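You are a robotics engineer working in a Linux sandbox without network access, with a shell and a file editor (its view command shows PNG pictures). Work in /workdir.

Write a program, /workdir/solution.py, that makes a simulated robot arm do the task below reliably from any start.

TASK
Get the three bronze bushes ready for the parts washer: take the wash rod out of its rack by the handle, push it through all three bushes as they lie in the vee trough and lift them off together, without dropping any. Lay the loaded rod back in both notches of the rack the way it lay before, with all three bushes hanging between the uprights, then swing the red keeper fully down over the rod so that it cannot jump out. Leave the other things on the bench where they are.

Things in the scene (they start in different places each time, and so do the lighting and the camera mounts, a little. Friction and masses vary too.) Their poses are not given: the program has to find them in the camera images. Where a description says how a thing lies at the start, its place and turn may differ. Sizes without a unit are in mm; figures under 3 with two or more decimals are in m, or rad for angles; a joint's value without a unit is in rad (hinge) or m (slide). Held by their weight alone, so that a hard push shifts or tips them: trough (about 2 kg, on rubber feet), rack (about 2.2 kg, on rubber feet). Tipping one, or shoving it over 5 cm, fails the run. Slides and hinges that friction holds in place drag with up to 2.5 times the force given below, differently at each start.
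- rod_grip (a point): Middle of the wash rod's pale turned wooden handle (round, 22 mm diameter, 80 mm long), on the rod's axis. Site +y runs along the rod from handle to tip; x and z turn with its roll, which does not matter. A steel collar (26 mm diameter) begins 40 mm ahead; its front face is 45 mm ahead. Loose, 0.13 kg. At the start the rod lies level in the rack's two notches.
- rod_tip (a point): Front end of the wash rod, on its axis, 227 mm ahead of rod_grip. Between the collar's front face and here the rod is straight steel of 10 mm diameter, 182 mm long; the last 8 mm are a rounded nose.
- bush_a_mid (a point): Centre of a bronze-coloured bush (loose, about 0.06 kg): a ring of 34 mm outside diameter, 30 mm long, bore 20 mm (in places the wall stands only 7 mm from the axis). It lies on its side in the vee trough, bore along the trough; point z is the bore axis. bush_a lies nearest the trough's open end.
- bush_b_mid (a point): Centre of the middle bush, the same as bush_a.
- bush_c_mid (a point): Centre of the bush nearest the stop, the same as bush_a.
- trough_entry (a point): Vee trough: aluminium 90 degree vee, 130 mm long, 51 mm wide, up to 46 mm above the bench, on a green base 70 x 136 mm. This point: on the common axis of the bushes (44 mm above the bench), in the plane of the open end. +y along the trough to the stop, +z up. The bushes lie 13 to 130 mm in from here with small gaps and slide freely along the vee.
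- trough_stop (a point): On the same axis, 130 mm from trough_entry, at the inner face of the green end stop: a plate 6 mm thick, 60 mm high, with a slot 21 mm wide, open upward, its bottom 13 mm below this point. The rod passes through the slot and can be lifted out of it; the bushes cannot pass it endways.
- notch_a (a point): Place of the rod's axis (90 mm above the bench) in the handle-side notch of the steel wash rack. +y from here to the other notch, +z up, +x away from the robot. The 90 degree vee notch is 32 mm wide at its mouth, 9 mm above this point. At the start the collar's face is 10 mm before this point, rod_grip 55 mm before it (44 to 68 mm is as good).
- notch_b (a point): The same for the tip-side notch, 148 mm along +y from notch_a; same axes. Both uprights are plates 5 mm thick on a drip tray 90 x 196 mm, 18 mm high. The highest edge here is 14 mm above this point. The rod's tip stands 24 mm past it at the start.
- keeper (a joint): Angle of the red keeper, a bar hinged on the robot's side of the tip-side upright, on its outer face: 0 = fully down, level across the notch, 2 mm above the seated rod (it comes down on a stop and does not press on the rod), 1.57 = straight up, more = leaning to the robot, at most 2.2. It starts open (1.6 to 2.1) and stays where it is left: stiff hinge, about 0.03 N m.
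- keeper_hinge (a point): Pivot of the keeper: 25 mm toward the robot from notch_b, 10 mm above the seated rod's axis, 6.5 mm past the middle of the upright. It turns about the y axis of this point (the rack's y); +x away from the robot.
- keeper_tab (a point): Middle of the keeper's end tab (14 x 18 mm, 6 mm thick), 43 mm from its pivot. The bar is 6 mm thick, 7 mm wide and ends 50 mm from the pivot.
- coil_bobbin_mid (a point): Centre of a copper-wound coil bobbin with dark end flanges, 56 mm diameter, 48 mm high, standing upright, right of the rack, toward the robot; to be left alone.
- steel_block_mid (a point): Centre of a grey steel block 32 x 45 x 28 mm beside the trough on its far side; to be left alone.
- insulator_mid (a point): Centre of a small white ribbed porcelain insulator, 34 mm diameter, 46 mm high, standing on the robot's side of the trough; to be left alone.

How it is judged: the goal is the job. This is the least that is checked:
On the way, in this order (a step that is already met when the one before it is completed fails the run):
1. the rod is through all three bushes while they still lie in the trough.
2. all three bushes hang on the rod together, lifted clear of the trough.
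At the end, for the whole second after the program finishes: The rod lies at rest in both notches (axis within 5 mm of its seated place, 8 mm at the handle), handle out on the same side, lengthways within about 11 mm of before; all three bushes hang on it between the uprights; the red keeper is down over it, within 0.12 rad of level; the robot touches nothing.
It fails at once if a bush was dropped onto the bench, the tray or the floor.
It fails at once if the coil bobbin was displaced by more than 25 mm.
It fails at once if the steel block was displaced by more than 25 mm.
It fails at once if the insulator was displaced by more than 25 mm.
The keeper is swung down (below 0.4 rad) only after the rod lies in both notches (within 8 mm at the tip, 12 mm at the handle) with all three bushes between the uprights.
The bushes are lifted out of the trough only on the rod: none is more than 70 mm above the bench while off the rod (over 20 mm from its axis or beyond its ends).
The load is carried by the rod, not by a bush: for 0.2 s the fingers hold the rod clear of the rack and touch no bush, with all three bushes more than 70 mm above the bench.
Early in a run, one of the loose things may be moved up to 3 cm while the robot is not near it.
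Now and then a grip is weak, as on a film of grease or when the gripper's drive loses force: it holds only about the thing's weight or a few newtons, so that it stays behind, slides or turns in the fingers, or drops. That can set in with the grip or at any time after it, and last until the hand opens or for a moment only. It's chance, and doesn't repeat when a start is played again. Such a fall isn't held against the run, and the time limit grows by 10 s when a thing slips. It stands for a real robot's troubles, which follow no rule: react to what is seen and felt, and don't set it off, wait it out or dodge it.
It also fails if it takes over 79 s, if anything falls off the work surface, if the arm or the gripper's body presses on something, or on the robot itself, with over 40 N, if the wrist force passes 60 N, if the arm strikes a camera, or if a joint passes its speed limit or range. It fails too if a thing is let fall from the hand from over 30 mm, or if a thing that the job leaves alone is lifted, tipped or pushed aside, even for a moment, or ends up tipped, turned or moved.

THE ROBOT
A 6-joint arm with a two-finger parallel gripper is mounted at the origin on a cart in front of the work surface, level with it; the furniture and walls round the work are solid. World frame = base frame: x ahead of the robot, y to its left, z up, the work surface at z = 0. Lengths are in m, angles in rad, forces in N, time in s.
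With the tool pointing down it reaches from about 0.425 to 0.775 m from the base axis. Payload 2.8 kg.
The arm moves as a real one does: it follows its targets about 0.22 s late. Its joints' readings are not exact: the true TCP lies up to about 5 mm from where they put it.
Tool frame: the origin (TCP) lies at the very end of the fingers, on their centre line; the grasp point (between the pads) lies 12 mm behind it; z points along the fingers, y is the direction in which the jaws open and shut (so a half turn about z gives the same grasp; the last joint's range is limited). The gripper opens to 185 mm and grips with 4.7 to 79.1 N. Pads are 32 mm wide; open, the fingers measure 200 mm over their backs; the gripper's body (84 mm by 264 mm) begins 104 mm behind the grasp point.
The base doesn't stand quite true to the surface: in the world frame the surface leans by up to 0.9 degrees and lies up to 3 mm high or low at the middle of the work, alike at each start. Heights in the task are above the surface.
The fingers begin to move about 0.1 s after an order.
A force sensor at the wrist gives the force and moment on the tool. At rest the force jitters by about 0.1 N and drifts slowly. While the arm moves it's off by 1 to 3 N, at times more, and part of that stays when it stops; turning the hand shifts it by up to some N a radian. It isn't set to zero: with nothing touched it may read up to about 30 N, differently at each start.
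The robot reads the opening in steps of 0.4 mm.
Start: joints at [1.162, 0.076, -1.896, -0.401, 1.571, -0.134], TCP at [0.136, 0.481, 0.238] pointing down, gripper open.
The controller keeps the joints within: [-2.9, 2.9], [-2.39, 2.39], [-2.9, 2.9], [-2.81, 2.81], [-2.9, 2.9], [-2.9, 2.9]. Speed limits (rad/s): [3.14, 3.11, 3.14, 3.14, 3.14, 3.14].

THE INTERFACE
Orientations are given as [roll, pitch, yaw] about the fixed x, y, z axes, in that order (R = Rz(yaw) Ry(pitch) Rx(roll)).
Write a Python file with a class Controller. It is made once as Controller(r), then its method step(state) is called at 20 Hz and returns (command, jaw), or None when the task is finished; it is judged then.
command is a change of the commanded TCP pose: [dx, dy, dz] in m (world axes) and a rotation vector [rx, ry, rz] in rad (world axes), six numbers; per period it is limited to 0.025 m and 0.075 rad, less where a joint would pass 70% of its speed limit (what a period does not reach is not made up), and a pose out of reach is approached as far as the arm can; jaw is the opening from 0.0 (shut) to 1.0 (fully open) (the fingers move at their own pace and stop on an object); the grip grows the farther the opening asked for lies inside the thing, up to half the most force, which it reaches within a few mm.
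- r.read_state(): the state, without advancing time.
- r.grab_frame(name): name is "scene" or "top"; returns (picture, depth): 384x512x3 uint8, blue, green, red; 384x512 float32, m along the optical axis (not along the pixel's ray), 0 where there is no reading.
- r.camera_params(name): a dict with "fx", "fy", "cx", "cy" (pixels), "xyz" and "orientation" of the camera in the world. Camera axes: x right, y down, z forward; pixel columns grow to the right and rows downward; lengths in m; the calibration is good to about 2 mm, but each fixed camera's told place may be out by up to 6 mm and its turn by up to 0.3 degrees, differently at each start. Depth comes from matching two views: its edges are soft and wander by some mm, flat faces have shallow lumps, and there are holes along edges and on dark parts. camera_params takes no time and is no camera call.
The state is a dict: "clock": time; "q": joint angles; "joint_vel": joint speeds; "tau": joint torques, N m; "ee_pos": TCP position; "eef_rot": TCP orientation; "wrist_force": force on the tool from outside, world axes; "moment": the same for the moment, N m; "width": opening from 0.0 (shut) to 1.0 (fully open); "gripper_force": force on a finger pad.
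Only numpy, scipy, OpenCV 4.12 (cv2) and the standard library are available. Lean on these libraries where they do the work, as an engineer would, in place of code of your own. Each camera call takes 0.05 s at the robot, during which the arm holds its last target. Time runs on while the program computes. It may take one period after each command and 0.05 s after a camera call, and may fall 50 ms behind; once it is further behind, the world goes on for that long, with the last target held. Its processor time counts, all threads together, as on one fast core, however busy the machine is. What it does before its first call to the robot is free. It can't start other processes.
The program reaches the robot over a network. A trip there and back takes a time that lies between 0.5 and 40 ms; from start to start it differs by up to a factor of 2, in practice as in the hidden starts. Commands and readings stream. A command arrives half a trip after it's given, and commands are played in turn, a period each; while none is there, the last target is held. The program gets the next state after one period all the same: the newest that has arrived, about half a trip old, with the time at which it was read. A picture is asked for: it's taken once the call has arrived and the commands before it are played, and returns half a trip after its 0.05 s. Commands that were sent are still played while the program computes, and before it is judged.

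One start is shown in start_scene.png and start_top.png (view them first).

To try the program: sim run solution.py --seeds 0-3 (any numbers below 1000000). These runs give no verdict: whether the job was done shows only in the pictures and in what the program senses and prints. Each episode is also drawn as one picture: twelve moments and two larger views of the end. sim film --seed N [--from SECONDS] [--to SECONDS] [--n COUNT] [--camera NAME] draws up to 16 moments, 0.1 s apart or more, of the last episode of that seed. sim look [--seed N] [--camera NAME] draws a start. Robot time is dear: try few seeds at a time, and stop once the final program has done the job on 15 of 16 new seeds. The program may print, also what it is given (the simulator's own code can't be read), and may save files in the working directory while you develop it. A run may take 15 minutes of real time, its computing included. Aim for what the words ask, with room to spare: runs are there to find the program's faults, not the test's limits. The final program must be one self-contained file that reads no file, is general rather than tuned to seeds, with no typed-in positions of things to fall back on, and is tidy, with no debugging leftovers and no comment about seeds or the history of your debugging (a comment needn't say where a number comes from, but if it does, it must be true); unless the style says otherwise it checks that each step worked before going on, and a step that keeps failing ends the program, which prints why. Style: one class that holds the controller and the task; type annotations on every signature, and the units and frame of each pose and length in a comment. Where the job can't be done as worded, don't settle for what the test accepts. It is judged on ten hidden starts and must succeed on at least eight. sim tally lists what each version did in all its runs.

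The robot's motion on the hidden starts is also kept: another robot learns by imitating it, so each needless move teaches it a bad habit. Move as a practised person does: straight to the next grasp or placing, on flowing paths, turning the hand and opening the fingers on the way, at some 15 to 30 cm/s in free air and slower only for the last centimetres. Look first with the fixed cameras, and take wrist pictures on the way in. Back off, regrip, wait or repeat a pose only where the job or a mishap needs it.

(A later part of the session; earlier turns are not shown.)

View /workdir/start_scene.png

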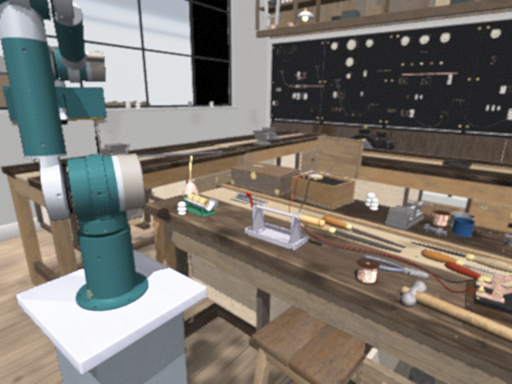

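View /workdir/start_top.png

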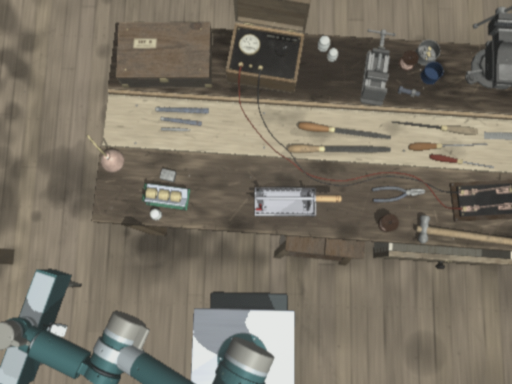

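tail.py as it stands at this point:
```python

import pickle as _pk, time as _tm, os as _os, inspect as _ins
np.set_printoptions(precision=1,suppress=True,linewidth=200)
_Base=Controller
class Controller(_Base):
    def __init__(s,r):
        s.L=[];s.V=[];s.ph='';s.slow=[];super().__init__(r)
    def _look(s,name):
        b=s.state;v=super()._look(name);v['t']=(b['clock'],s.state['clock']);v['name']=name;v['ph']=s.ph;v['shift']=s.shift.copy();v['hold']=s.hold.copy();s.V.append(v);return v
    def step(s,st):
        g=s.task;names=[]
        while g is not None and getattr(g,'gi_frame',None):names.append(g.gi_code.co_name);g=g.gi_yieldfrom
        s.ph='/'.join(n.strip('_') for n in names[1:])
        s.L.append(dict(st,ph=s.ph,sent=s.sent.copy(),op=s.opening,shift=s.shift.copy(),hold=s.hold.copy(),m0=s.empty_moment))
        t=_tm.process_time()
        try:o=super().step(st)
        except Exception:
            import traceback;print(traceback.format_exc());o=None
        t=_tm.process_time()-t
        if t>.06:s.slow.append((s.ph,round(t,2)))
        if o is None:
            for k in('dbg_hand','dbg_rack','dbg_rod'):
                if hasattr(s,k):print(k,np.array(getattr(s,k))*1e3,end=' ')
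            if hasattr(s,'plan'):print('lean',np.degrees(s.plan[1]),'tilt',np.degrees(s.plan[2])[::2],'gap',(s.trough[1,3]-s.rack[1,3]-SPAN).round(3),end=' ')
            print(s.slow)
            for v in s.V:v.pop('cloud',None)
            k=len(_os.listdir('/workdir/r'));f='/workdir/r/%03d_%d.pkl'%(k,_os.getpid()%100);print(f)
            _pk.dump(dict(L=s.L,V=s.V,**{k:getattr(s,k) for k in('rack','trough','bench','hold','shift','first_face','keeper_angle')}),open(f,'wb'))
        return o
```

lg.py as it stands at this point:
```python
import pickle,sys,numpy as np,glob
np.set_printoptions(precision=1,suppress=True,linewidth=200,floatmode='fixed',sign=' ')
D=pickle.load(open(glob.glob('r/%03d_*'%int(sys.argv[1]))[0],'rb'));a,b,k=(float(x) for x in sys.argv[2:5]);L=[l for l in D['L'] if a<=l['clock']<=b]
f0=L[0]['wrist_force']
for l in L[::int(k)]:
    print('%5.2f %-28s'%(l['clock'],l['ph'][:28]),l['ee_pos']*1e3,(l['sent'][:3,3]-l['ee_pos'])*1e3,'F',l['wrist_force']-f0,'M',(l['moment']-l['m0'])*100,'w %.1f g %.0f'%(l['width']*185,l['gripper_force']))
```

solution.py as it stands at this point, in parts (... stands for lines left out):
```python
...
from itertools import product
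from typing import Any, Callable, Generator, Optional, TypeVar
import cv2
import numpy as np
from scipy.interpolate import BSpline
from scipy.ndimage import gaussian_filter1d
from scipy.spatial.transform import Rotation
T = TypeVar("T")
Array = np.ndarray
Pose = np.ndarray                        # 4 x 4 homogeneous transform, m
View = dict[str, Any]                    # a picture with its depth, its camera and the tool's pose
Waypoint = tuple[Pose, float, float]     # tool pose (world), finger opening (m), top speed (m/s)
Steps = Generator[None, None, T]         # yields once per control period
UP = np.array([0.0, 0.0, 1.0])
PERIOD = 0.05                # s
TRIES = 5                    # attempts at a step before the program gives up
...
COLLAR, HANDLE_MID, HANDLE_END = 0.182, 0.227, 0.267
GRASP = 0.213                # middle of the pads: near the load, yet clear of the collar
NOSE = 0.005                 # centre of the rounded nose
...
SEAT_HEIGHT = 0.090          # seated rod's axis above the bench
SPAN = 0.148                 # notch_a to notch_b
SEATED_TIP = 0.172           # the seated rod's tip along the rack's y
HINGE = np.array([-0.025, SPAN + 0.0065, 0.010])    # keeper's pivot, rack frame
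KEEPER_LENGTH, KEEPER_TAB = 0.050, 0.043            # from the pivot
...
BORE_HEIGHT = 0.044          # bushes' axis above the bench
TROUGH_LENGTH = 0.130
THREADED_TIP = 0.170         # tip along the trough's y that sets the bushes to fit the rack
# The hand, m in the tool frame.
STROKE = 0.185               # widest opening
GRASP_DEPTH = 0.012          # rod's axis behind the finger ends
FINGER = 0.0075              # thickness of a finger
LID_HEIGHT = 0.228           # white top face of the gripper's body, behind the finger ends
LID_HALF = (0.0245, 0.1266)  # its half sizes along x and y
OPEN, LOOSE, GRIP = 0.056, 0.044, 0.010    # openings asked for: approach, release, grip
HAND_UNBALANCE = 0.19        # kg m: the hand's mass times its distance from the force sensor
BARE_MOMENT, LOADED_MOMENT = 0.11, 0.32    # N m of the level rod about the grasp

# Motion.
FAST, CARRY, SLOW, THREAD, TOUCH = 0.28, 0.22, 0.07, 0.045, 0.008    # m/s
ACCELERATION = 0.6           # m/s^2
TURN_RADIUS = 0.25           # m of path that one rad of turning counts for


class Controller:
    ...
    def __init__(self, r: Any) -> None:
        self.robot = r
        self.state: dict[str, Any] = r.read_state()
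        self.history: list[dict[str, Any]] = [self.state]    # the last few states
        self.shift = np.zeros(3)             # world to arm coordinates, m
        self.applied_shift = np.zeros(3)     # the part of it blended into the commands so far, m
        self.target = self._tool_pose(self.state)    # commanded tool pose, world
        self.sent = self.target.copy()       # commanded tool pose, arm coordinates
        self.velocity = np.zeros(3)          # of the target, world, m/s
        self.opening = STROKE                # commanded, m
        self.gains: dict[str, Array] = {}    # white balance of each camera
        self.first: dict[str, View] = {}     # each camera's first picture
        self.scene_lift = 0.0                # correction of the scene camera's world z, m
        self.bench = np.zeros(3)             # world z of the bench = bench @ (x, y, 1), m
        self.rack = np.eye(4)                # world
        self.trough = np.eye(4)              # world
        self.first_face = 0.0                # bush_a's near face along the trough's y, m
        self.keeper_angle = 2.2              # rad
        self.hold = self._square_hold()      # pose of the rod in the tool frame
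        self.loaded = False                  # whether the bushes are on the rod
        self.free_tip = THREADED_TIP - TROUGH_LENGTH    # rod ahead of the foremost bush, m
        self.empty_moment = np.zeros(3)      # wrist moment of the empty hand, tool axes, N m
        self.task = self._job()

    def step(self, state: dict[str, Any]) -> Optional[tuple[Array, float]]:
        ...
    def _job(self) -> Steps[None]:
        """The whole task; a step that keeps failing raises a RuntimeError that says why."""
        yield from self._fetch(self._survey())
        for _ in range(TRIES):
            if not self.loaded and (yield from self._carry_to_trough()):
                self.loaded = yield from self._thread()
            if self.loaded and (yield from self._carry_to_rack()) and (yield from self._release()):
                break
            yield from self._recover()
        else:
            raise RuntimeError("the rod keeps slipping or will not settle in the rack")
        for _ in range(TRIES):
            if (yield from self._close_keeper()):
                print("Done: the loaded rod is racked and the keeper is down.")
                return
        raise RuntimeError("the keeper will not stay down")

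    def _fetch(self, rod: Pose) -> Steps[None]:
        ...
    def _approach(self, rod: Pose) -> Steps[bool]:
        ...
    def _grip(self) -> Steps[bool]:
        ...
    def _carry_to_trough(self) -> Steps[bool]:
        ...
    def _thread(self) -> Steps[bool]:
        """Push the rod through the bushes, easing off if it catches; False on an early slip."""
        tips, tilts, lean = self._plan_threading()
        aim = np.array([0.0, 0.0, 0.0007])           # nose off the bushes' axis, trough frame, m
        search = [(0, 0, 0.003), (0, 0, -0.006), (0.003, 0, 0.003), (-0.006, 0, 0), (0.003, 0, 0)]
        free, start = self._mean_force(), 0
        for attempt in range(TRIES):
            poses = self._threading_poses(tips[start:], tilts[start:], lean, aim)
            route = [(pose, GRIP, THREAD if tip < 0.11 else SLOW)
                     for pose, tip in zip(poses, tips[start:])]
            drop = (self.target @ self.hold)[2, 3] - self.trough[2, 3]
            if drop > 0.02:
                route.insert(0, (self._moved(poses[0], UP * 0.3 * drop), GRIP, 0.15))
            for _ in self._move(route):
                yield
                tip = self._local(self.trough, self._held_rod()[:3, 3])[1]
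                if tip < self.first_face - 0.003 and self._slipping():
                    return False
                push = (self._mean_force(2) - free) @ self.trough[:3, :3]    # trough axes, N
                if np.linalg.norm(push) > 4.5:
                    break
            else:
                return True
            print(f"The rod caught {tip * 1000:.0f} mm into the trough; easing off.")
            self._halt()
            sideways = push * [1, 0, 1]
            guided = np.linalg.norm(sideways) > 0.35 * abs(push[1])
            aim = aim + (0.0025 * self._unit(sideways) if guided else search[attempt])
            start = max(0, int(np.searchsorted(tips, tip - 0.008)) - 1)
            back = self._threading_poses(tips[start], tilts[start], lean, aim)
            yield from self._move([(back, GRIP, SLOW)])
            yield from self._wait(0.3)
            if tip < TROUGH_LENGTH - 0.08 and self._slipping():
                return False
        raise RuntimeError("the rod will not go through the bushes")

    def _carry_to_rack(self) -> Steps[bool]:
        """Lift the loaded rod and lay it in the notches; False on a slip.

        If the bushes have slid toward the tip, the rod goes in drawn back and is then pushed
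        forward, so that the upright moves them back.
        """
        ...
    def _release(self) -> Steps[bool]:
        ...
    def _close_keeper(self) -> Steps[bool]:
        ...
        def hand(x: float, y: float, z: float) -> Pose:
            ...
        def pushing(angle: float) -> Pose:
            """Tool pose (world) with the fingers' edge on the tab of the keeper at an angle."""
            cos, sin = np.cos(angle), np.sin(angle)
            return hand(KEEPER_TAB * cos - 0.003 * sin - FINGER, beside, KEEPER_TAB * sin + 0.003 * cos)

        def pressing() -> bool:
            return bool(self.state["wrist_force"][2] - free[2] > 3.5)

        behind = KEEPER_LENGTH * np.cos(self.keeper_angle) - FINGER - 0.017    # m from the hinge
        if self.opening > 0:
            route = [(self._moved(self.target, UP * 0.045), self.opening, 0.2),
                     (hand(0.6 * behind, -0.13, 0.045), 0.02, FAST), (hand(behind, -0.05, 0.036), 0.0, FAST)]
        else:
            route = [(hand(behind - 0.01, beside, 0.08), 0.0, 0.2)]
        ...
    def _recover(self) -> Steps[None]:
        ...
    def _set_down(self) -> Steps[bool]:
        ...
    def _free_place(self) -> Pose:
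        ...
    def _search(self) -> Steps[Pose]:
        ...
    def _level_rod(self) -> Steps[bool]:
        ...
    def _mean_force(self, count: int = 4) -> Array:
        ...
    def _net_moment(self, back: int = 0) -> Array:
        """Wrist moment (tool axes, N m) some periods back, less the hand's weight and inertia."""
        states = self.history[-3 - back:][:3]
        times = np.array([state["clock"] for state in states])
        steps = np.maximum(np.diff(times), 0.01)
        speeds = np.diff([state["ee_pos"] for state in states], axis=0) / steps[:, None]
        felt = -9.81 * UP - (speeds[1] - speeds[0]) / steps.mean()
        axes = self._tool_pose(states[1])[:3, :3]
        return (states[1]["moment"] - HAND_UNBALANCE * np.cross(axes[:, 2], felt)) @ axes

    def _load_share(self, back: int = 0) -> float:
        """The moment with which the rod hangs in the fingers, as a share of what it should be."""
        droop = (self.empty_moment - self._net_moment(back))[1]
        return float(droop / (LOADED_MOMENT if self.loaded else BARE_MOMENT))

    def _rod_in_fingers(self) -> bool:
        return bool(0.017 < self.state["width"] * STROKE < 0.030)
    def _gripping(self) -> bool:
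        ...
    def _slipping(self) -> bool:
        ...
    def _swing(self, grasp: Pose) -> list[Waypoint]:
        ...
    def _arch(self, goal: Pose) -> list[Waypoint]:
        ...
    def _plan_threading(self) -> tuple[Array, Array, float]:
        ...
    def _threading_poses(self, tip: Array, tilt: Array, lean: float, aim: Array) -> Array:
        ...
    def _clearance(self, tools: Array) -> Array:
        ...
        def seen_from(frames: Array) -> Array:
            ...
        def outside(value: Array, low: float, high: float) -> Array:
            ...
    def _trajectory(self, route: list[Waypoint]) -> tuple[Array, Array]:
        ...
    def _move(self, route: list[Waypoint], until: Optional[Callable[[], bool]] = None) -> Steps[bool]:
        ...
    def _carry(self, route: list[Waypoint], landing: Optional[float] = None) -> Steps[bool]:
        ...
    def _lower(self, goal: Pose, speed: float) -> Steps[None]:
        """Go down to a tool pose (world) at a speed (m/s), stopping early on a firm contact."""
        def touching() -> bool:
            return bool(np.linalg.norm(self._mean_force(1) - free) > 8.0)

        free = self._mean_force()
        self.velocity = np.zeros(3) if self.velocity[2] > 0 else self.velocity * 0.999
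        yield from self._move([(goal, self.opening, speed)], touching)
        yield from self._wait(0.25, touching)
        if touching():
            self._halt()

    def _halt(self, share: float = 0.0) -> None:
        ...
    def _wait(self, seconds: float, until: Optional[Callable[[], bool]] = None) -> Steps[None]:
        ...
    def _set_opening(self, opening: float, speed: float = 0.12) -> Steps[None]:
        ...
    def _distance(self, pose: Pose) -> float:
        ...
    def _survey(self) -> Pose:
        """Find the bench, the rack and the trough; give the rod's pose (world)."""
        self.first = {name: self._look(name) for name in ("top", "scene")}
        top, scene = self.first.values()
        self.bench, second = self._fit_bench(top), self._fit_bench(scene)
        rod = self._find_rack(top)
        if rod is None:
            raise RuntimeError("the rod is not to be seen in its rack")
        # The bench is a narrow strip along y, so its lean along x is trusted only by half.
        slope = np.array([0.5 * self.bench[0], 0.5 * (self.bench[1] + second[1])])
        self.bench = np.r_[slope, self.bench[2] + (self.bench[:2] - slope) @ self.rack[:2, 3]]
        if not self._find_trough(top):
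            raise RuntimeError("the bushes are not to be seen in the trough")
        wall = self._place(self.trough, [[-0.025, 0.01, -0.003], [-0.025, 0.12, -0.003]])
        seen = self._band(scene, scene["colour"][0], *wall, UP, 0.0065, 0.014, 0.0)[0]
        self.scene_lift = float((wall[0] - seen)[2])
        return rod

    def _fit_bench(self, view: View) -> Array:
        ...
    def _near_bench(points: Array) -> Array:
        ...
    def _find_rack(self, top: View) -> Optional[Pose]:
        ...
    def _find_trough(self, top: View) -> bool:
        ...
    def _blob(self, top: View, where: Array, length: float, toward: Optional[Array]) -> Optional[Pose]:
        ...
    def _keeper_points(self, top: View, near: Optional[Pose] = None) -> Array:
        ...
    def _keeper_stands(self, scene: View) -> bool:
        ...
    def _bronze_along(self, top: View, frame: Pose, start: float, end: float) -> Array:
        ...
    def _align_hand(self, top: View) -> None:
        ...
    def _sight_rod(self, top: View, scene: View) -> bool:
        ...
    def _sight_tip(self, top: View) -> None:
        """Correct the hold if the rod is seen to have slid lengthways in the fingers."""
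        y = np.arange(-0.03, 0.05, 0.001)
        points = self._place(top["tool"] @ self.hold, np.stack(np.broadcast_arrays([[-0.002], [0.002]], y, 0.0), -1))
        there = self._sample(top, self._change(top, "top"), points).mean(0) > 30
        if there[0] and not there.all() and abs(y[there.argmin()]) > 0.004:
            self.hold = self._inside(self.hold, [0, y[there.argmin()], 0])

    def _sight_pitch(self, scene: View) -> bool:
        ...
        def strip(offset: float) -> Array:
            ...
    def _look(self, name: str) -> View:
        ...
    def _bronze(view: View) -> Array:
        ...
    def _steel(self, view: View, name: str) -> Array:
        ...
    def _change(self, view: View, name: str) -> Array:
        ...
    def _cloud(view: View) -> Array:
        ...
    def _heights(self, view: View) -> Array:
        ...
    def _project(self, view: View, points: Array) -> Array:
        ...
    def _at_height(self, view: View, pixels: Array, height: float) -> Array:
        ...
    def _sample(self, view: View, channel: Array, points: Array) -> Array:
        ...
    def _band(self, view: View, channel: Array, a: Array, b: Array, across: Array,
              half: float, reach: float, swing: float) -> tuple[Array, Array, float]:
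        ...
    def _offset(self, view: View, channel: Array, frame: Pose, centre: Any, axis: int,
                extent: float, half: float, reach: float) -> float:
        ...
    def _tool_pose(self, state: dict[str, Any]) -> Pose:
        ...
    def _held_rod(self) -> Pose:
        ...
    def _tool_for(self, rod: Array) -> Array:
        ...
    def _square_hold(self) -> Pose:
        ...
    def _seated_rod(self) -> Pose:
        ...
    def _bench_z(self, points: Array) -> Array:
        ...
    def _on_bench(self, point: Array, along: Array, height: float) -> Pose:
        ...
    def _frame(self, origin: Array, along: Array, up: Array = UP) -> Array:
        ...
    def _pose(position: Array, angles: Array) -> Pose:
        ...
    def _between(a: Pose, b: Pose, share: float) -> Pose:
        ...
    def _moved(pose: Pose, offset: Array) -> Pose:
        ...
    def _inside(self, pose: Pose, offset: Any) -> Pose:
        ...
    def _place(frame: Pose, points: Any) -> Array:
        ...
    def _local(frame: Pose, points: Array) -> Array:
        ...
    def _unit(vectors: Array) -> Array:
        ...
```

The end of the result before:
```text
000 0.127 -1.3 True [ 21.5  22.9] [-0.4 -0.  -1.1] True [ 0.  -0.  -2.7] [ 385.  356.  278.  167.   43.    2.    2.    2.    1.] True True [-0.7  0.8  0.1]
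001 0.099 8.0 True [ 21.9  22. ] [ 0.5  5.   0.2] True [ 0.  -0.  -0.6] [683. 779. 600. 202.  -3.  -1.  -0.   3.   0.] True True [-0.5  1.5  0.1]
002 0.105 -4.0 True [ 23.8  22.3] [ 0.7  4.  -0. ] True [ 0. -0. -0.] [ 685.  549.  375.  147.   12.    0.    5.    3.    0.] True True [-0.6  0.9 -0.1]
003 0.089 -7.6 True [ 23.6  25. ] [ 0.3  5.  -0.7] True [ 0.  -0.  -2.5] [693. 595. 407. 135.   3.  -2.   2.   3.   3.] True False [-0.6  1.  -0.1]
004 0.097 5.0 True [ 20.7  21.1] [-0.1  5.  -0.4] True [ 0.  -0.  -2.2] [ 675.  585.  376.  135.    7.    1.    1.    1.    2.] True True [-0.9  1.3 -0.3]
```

```bash
cd /workdir; python3 - <<'E'
s=open('solution.py').read()
def rep(a,b):
    global s
    assert s.count(a)==1,a
    s=s.replace(a,b)
rep("        self.velocity = np.zeros(3) if self.velocity[2] > 0 else self.velocity * 0.999\n","")
rep('''        there = self._sample(top, self._change(top, "top"), points).mean(0) > 30
        if there[0] and not there.all() and abs(y[there.argmin()]) > 0.004:
            self.hold = self._inside(self.hold, [0, y[there.argmin()], 0])''','''        change = self._sample(top, self._change(top, "top"), points).mean(0)
        there = change > max(30, 0.35 * change[:10].mean())
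        if there[0] and not there.all() and abs(y[there.argmin()]) > 0.005:
            self.hold = self._inside(self.hold, [0, y[there.argmin()], 0])''')
rep('''HAND_UNBALANCE = 0.19        # kg m: the hand's mass times its distance from the force sensor
BARE_MOMENT, LOADED_MOMENT = 0.11, 0.32    # N m of the level rod about the grasp
''','''
# What the force sensor feels of the bare and of the loaded rod.
UNBALANCE = (0.19, 0.23)     # kg m: mass of hand and rod times its distance along the tool's z
ROD_MOMENT = (0.11, 0.32)    # N m of the level rod about the grasp
''')
rep("HAND_UNBALANCE * np","UNBALANCE[self.loaded] * np")
rep('''        """The moment with which the rod hangs in the fingers, as a share of what it should be."""
        droop = (self.empty_moment - self._net_moment(back))[1]
        return float(droop / (LOADED_MOMENT if self.loaded else BARE_MOMENT))''','''        """The moment with which the rod hangs in the fingers, as a share of what it should be.

        A tilted hand gets the benefit of the doubt, as its own unbalance is known only roughly.
        """
        droop = (self.empty_moment - self._net_moment(back))[1]
        return float((droop + 0.25 * abs(self.target[2, 0])) / ROD_MOMENT[self.loaded])''')
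rep("free, start = self._mean_force(), 0","free, free_moment, start = self._mean_force(), self._net_moment(), 0")
rep('''                if np.linalg.norm(push) > 4.5:
''','''                bent = np.linalg.norm(self._net_moment() - free_moment) > 0.4
                if np.linalg.norm(push) > (4.0 if bent else 7.0):
''')
open('solution.py','w').write(s)
E
cat > tail.py <<'E'

import pickle as _pk, time as _tm, os as _os
np.set_printoptions(precision=1,suppress=True,linewidth=200)
_Base=Controller
class Controller(_Base):
    def __init__(s,r):
        s.L=[];s.V=[];s.ph='';s.slow=[];s.N=[];super().__init__(r)
    def _look(s,name):
        v=super()._look(name);v['t']=s.state['clock'];v['name']=name;v['ph']=s.ph;v['shift']=s.shift.copy();v['hold']=s.hold.copy();s.V.append(v);return v
    def _plan_threading(s):
        p=super()._plan_threading();s.N.append('gap %.0f tilt %.0f/%.0f'%((s.trough[1,3]-s.rack[1,3]-SPAN)*1e3,np.degrees(p[1][0]),np.degrees(p[2])));return p
    def _sight_rod(s,*a):
        h=s.hold.copy();o=super()._sight_rod(*a);s.N.append('rod %s%s'%((np.linalg.inv(h)@s.hold)[:3,3]*1e3,'' if o else ' FAIL'));return o
    def _sight_pitch(s,*a):
        o=super()._sight_pitch(*a);s.N.append('pitch %.1f %s'%(np.degrees(np.arcsin(-s.hold[2,1])),o));return o
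    def _find_rack(s,*a):
        h=s.rack.copy();o=super()._find_rack(*a);d=np.linalg.norm((h-s.rack)[:2,3])
        if o is None or .003<d<.2:s.N.append('RACK MOVED %.1f %s t=%.1f'%(d*1e3,o is None,s.state['clock']))
        return o
    def _find_trough(s,*a):
        h=s.trough.copy();f=s.first_face;o=super()._find_trough(*a);d=np.linalg.norm((h-s.trough)[:2,3])
        if not o or .003<d<.2 or (f and abs(f-s.first_face)>.004):s.N.append('TROUGH MOVED %.1f %s face %.3f t=%.1f'%(d*1e3,o,s.first_face-f,s.state['clock']))
        return o
    def _recover(s):
        print('RECOVER t=%.2f loaded %s w %.1f g %.1f share %.2f'%(s.state['clock'],s.loaded,s.state['width']*185,s.state['gripper_force'],s._load_share()));yield from super()._recover()
    def hook(s,st,o):return o
    def step(s,st):
        g=s.task;names=[]
        while g is not None and getattr(g,'gi_frame',None):names.append(g.gi_code.co_name);g=g.gi_yieldfrom
        s.ph='/'.join(n.strip('_') for n in names[1:])
        t=_tm.process_time()
        try:o=super().step(st)
        except Exception:
            import traceback;print(traceback.format_exc());o=None
        t=_tm.process_time()-t
        s.L.append(dict(st,ph=s.ph,sent=s.sent.copy(),op=s.opening,shift=s.shift.copy(),hold=s.hold.copy(),m0=0,loaded=s.loaded,share=s._load_share() if len(s.history)>4 else 0,net=s._net_moment()-s.empty_moment if len(s.history)>4 else np.zeros(3)))
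        if t>.09 and len(s.L)>1:s.slow.append((s.ph,round(t,2)))
        if o is None:
            def pk(n):
                F=np.array([l['wrist_force'] for l in s.L if n in l['ph']]);return np.linalg.norm(F-F[0],axis=1).max().round(1) if len(F) else None
            print('shift',s.shift*1e3,*s.N,s.slow,'F',*[(n[:6],pk(n).item()) for n in('grip','thread','carry_to_rack','keeper') if pk(n) is not None])
            for v in s.V:v.pop('cloud',None)
            f='/workdir/r/%03d_%d.pkl'%(len(_os.listdir('/workdir/r')),_os.getpid()%100);print(f)
            _pk.dump(dict(L=s.L,V=s.V,**{k:getattr(s,k) for k in('rack','trough','bench','hold','shift','first_face','keeper_angle','scene_lift')}),open(f,'wb'))
            return None
        return s.hook(st,o)
E
sed -i "s/(l\['moment'\]-l\['m0'\])\*100/l['net']*100,'%.2f'%l['share']/; s/glob.glob('r\/%03d_\*'%int(sys.argv\[1\]))\[0\]/glob.glob('r\/'+sys.argv[1]+'*')[0]/" lg.py
cat solution.py tail.py > dev.py; sim run dev.py --seeds 3-8 | grep -v -e drawn -e printed
```

```text
seed 3: ran (6.91 s, 0.07 s of it while the program computed)
  peaks (forces smoothed over 0.04 s; joint_speed as a share of its limit): {'wrist_N': 2.05, 'joint_speed': 0.2}
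    Traceback (most recent call last):
      File "/workdir/dev.py", line 1053, in step
        try:o=super().step(st)
              ~~~~~~~~~~~~^^^^
      File "/workdir/dev.py", line 100, in step
        next(self.task)
        ~~~~^^^^^^^^^^^
      File "/workdir/dev.py", line 120, in _job
        if not self.loaded and (yield from self._carry_to_trough()):
                                ^^^^^^^^^^^^^^^^^^^^^^^^^^^^^^^^^^
      File "/workdir/dev.py", line 188, in _carry_to_trough
        if not (yield from self._carry(self._arch(sight))):
                                       ~~~~~~~~~~^^^^^^^
      File "/workdir/dev.py", line 470, in _arch
        route += [(self._moved(goal, UP * 0.02), GRIP, 0.15)] * (goal[2, 3] < height - 0.02)
                 ~~~~~~~~~~~~~~~~~~~~~~~~~~~~~~~~~~~~~~~~~~~~~^~~~~~~~~~~~~~~~~~~~~~~~~~~~~~
    TypeError: can't multiply sequence by non-int of type 'numpy.bool'
    
    shift [-0.4  5.3 -2.8] [] F ('grip', 2.1)
    /workdir/r/005_45.pkl
seed 4: ran (7.09 s, 0.07 s of it while the program computed)
  peaks (forces smoothed over 0.04 s; joint_speed as a share of its limit): {'wrist_N': 2.13, 'joint_speed': 0.2}
    Traceback (most recent call last):
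      File "/workdir/dev.py", line 1053, in step
        try:o=super().step(st)
              ~~~~~~~~~~~~^^^^
      File "/workdir/dev.py", line 100, in step
        next(self.task)
        ~~~~^^^^^^^^^^^
      File "/workdir/dev.py", line 120, in _job
        if not self.loaded and (yield from self._carry_to_trough()):
                                ^^^^^^^^^^^^^^^^^^^^^^^^^^^^^^^^^^
      File "/workdir/dev.py", line 188, in _carry_to_trough
        if not (yield from self._carry(self._arch(sight))):
                                       ~~~~~~~~~~^^^^^^^
      File "/workdir/dev.py", line 470, in _arch
        route += [(self._moved(goal, UP * 0.02), GRIP, 0.15)] * (goal[2, 3] < height - 0.02)
                 ~~~~~~~~~~~~~~~~~~~~~~~~~~~~~~~~~~~~~~~~~~~~~^~~~~~~~~~~~~~~~~~~~~~~~~~~~~~
    TypeError: can't multiply sequence by non-int of type 'numpy.bool'
    
    shift [5.6 0.7 6.8] [] F ('grip', 1.8)
    /workdir/r/007_47.pkl
seed 5: ran (6.74 s, 0.06 s of it while the program computed)
  peaks (forces smoothed over 0.04 s; joint_speed as a share of its limit): {'wrist_N': 1.78, 'joint_speed': 0.19}
    Traceback (most recent call last):
      File "/workdir/dev.py", line 1053, in step
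        try:o=super().step(st)
              ~~~~~~~~~~~~^^^^
      File "/workdir/dev.py", line 100, in step
        next(self.task)
        ~~~~^^^^^^^^^^^
      File "/workdir/dev.py", line 120, in _job
        if not self.loaded and (yield from self._carry_to_trough()):
                                ^^^^^^^^^^^^^^^^^^^^^^^^^^^^^^^^^^
      File "/workdir/dev.py", line 188, in _carry_to_trough
        if not (yield from self._carry(self._arch(sight))):
                                       ~~~~~~~~~~^^^^^^^
      File "/workdir/dev.py", line 470, in _arch
        route += [(self._moved(goal, UP * 0.02), GRIP, 0.15)] * (goal[2, 3] < height - 0.02)
                 ~~~~~~~~~~~~~~~~~~~~~~~~~~~~~~~~~~~~~~~~~~~~~^~~~~~~~~~~~~~~~~~~~~~~~~~~~~~
    TypeError: can't multiply sequence by non-int of type 'numpy.bool'
    
    shift [1.2 4.5 5.1] [] F ('grip', 1.4)
    /workdir/r/006_48.pkl
seed 6: ran (6.78 s, 0.07 s of it while the program computed)
  peaks (forces smoothed over 0.04 s; joint_speed as a share of its limit): {'wrist_N': 1.69, 'joint_speed': 0.21}
    Traceback (most recent call last):
      File "/workdir/dev.py", line 1053, in step
        try:o=super().step(st)
              ~~~~~~~~~~~~^^^^
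      File "/workdir/dev.py", line 100, in step
        next(self.task)
        ~~~~^^^^^^^^^^^
      File "/workdir/dev.py", line 120, in _job
        if not self.loaded and (yield from self._carry_to_trough()):
                                ^^^^^^^^^^^^^^^^^^^^^^^^^^^^^^^^^^
      File "/workdir/dev.py", line 188, in _carry_to_trough
        if not (yield from self._carry(self._arch(sight))):
                                       ~~~~~~~~~~^^^^^^^
      File "/workdir/dev.py", line 470, in _arch
        route += [(self._moved(goal, UP * 0.02), GRIP, 0.15)] * (goal[2, 3] < height - 0.02)
                 ~~~~~~~~~~~~~~~~~~~~~~~~~~~~~~~~~~~~~~~~~~~~~^~~~~~~~~~~~~~~~~~~~~~~~~~~~~~
    TypeError: can't multiply sequence by non-int of type 'numpy.bool'
    
    shift [-1.4  0.3 -4.1] [] F ('grip', 0.9)
    /workdir/r/008_50.pkl
seed 7: ran (7.47 s, 0.07 s of it while the program computed)
  peaks (forces smoothed over 0.04 s; joint_speed as a share of its limit): {'wrist_N': 2.97, 'joint_speed': 0.22}
    Traceback (most recent call last):
      File "/workdir/dev.py", line 1053, in step
        try:o=super().step(st)
              ~~~~~~~~~~~~^^^^
      File "/workdir/dev.py", line 100, in step
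        next(self.task)
        ~~~~^^^^^^^^^^^
      File "/workdir/dev.py", line 120, in _job
        if not self.loaded and (yield from self._carry_to_trough()):
                                ^^^^^^^^^^^^^^^^^^^^^^^^^^^^^^^^^^
      File "/workdir/dev.py", line 188, in _carry_to_trough
        if not (yield from self._carry(self._arch(sight))):
                                       ~~~~~~~~~~^^^^^^^
      File "/workdir/dev.py", line 470, in _arch
        route += [(self._moved(goal, UP * 0.02), GRIP, 0.15)] * (goal[2, 3] < height - 0.02)
                 ~~~~~~~~~~~~~~~~~~~~~~~~~~~~~~~~~~~~~~~~~~~~~^~~~~~~~~~~~~~~~~~~~~~~~~~~~~~
    TypeError: can't multiply sequence by non-int of type 'numpy.bool'
    
    shift [-1.9  0.2 -0.9] [] F ('grip', 2.4)
    /workdir/r/009_79.pkl
seed 8: ran (7.44 s, 0.08 s of it while the program computed)
  peaks (forces smoothed over 0.04 s; joint_speed as a share of its limit): {'wrist_N': 3.4, 'joint_speed': 0.2}
    Traceback (most recent call last):
      File "/workdir/dev.py", line 1053, in step
        try:o=super().step(st)
              ~~~~~~~~~~~~^^^^
      File "/workdir/dev.py", line 100, in step
        next(self.task)
        ~~~~^^^^^^^^^^^
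      File "/workdir/dev.py", line 120, in _job
        if not self.loaded and (yield from self._carry_to_trough()):
                                ^^^^^^^^^^^^^^^^^^^^^^^^^^^^^^^^^^
      File "/workdir/dev.py", line 188, in _carry_to_trough
        if not (yield from self._carry(self._arch(sight))):
                                       ~~~~~~~~~~^^^^^^^
      File "/workdir/dev.py", line 470, in _arch
        route += [(self._moved(goal, UP * 0.02), GRIP, 0.15)] * (goal[2, 3] < height - 0.02)
                 ~~~~~~~~~~~~~~~~~~~~~~~~~~~~~~~~~~~~~~~~~~~~~^~~~~~~~~~~~~~~~~~~~~~~~~~~~~~
    TypeError: can't multiply sequence by non-int of type 'numpy.bool'
    
    shift [-0.7  1.1  2. ] [] F ('grip', 2.9)
    /workdir/r/010_82.pkl
6 run
```

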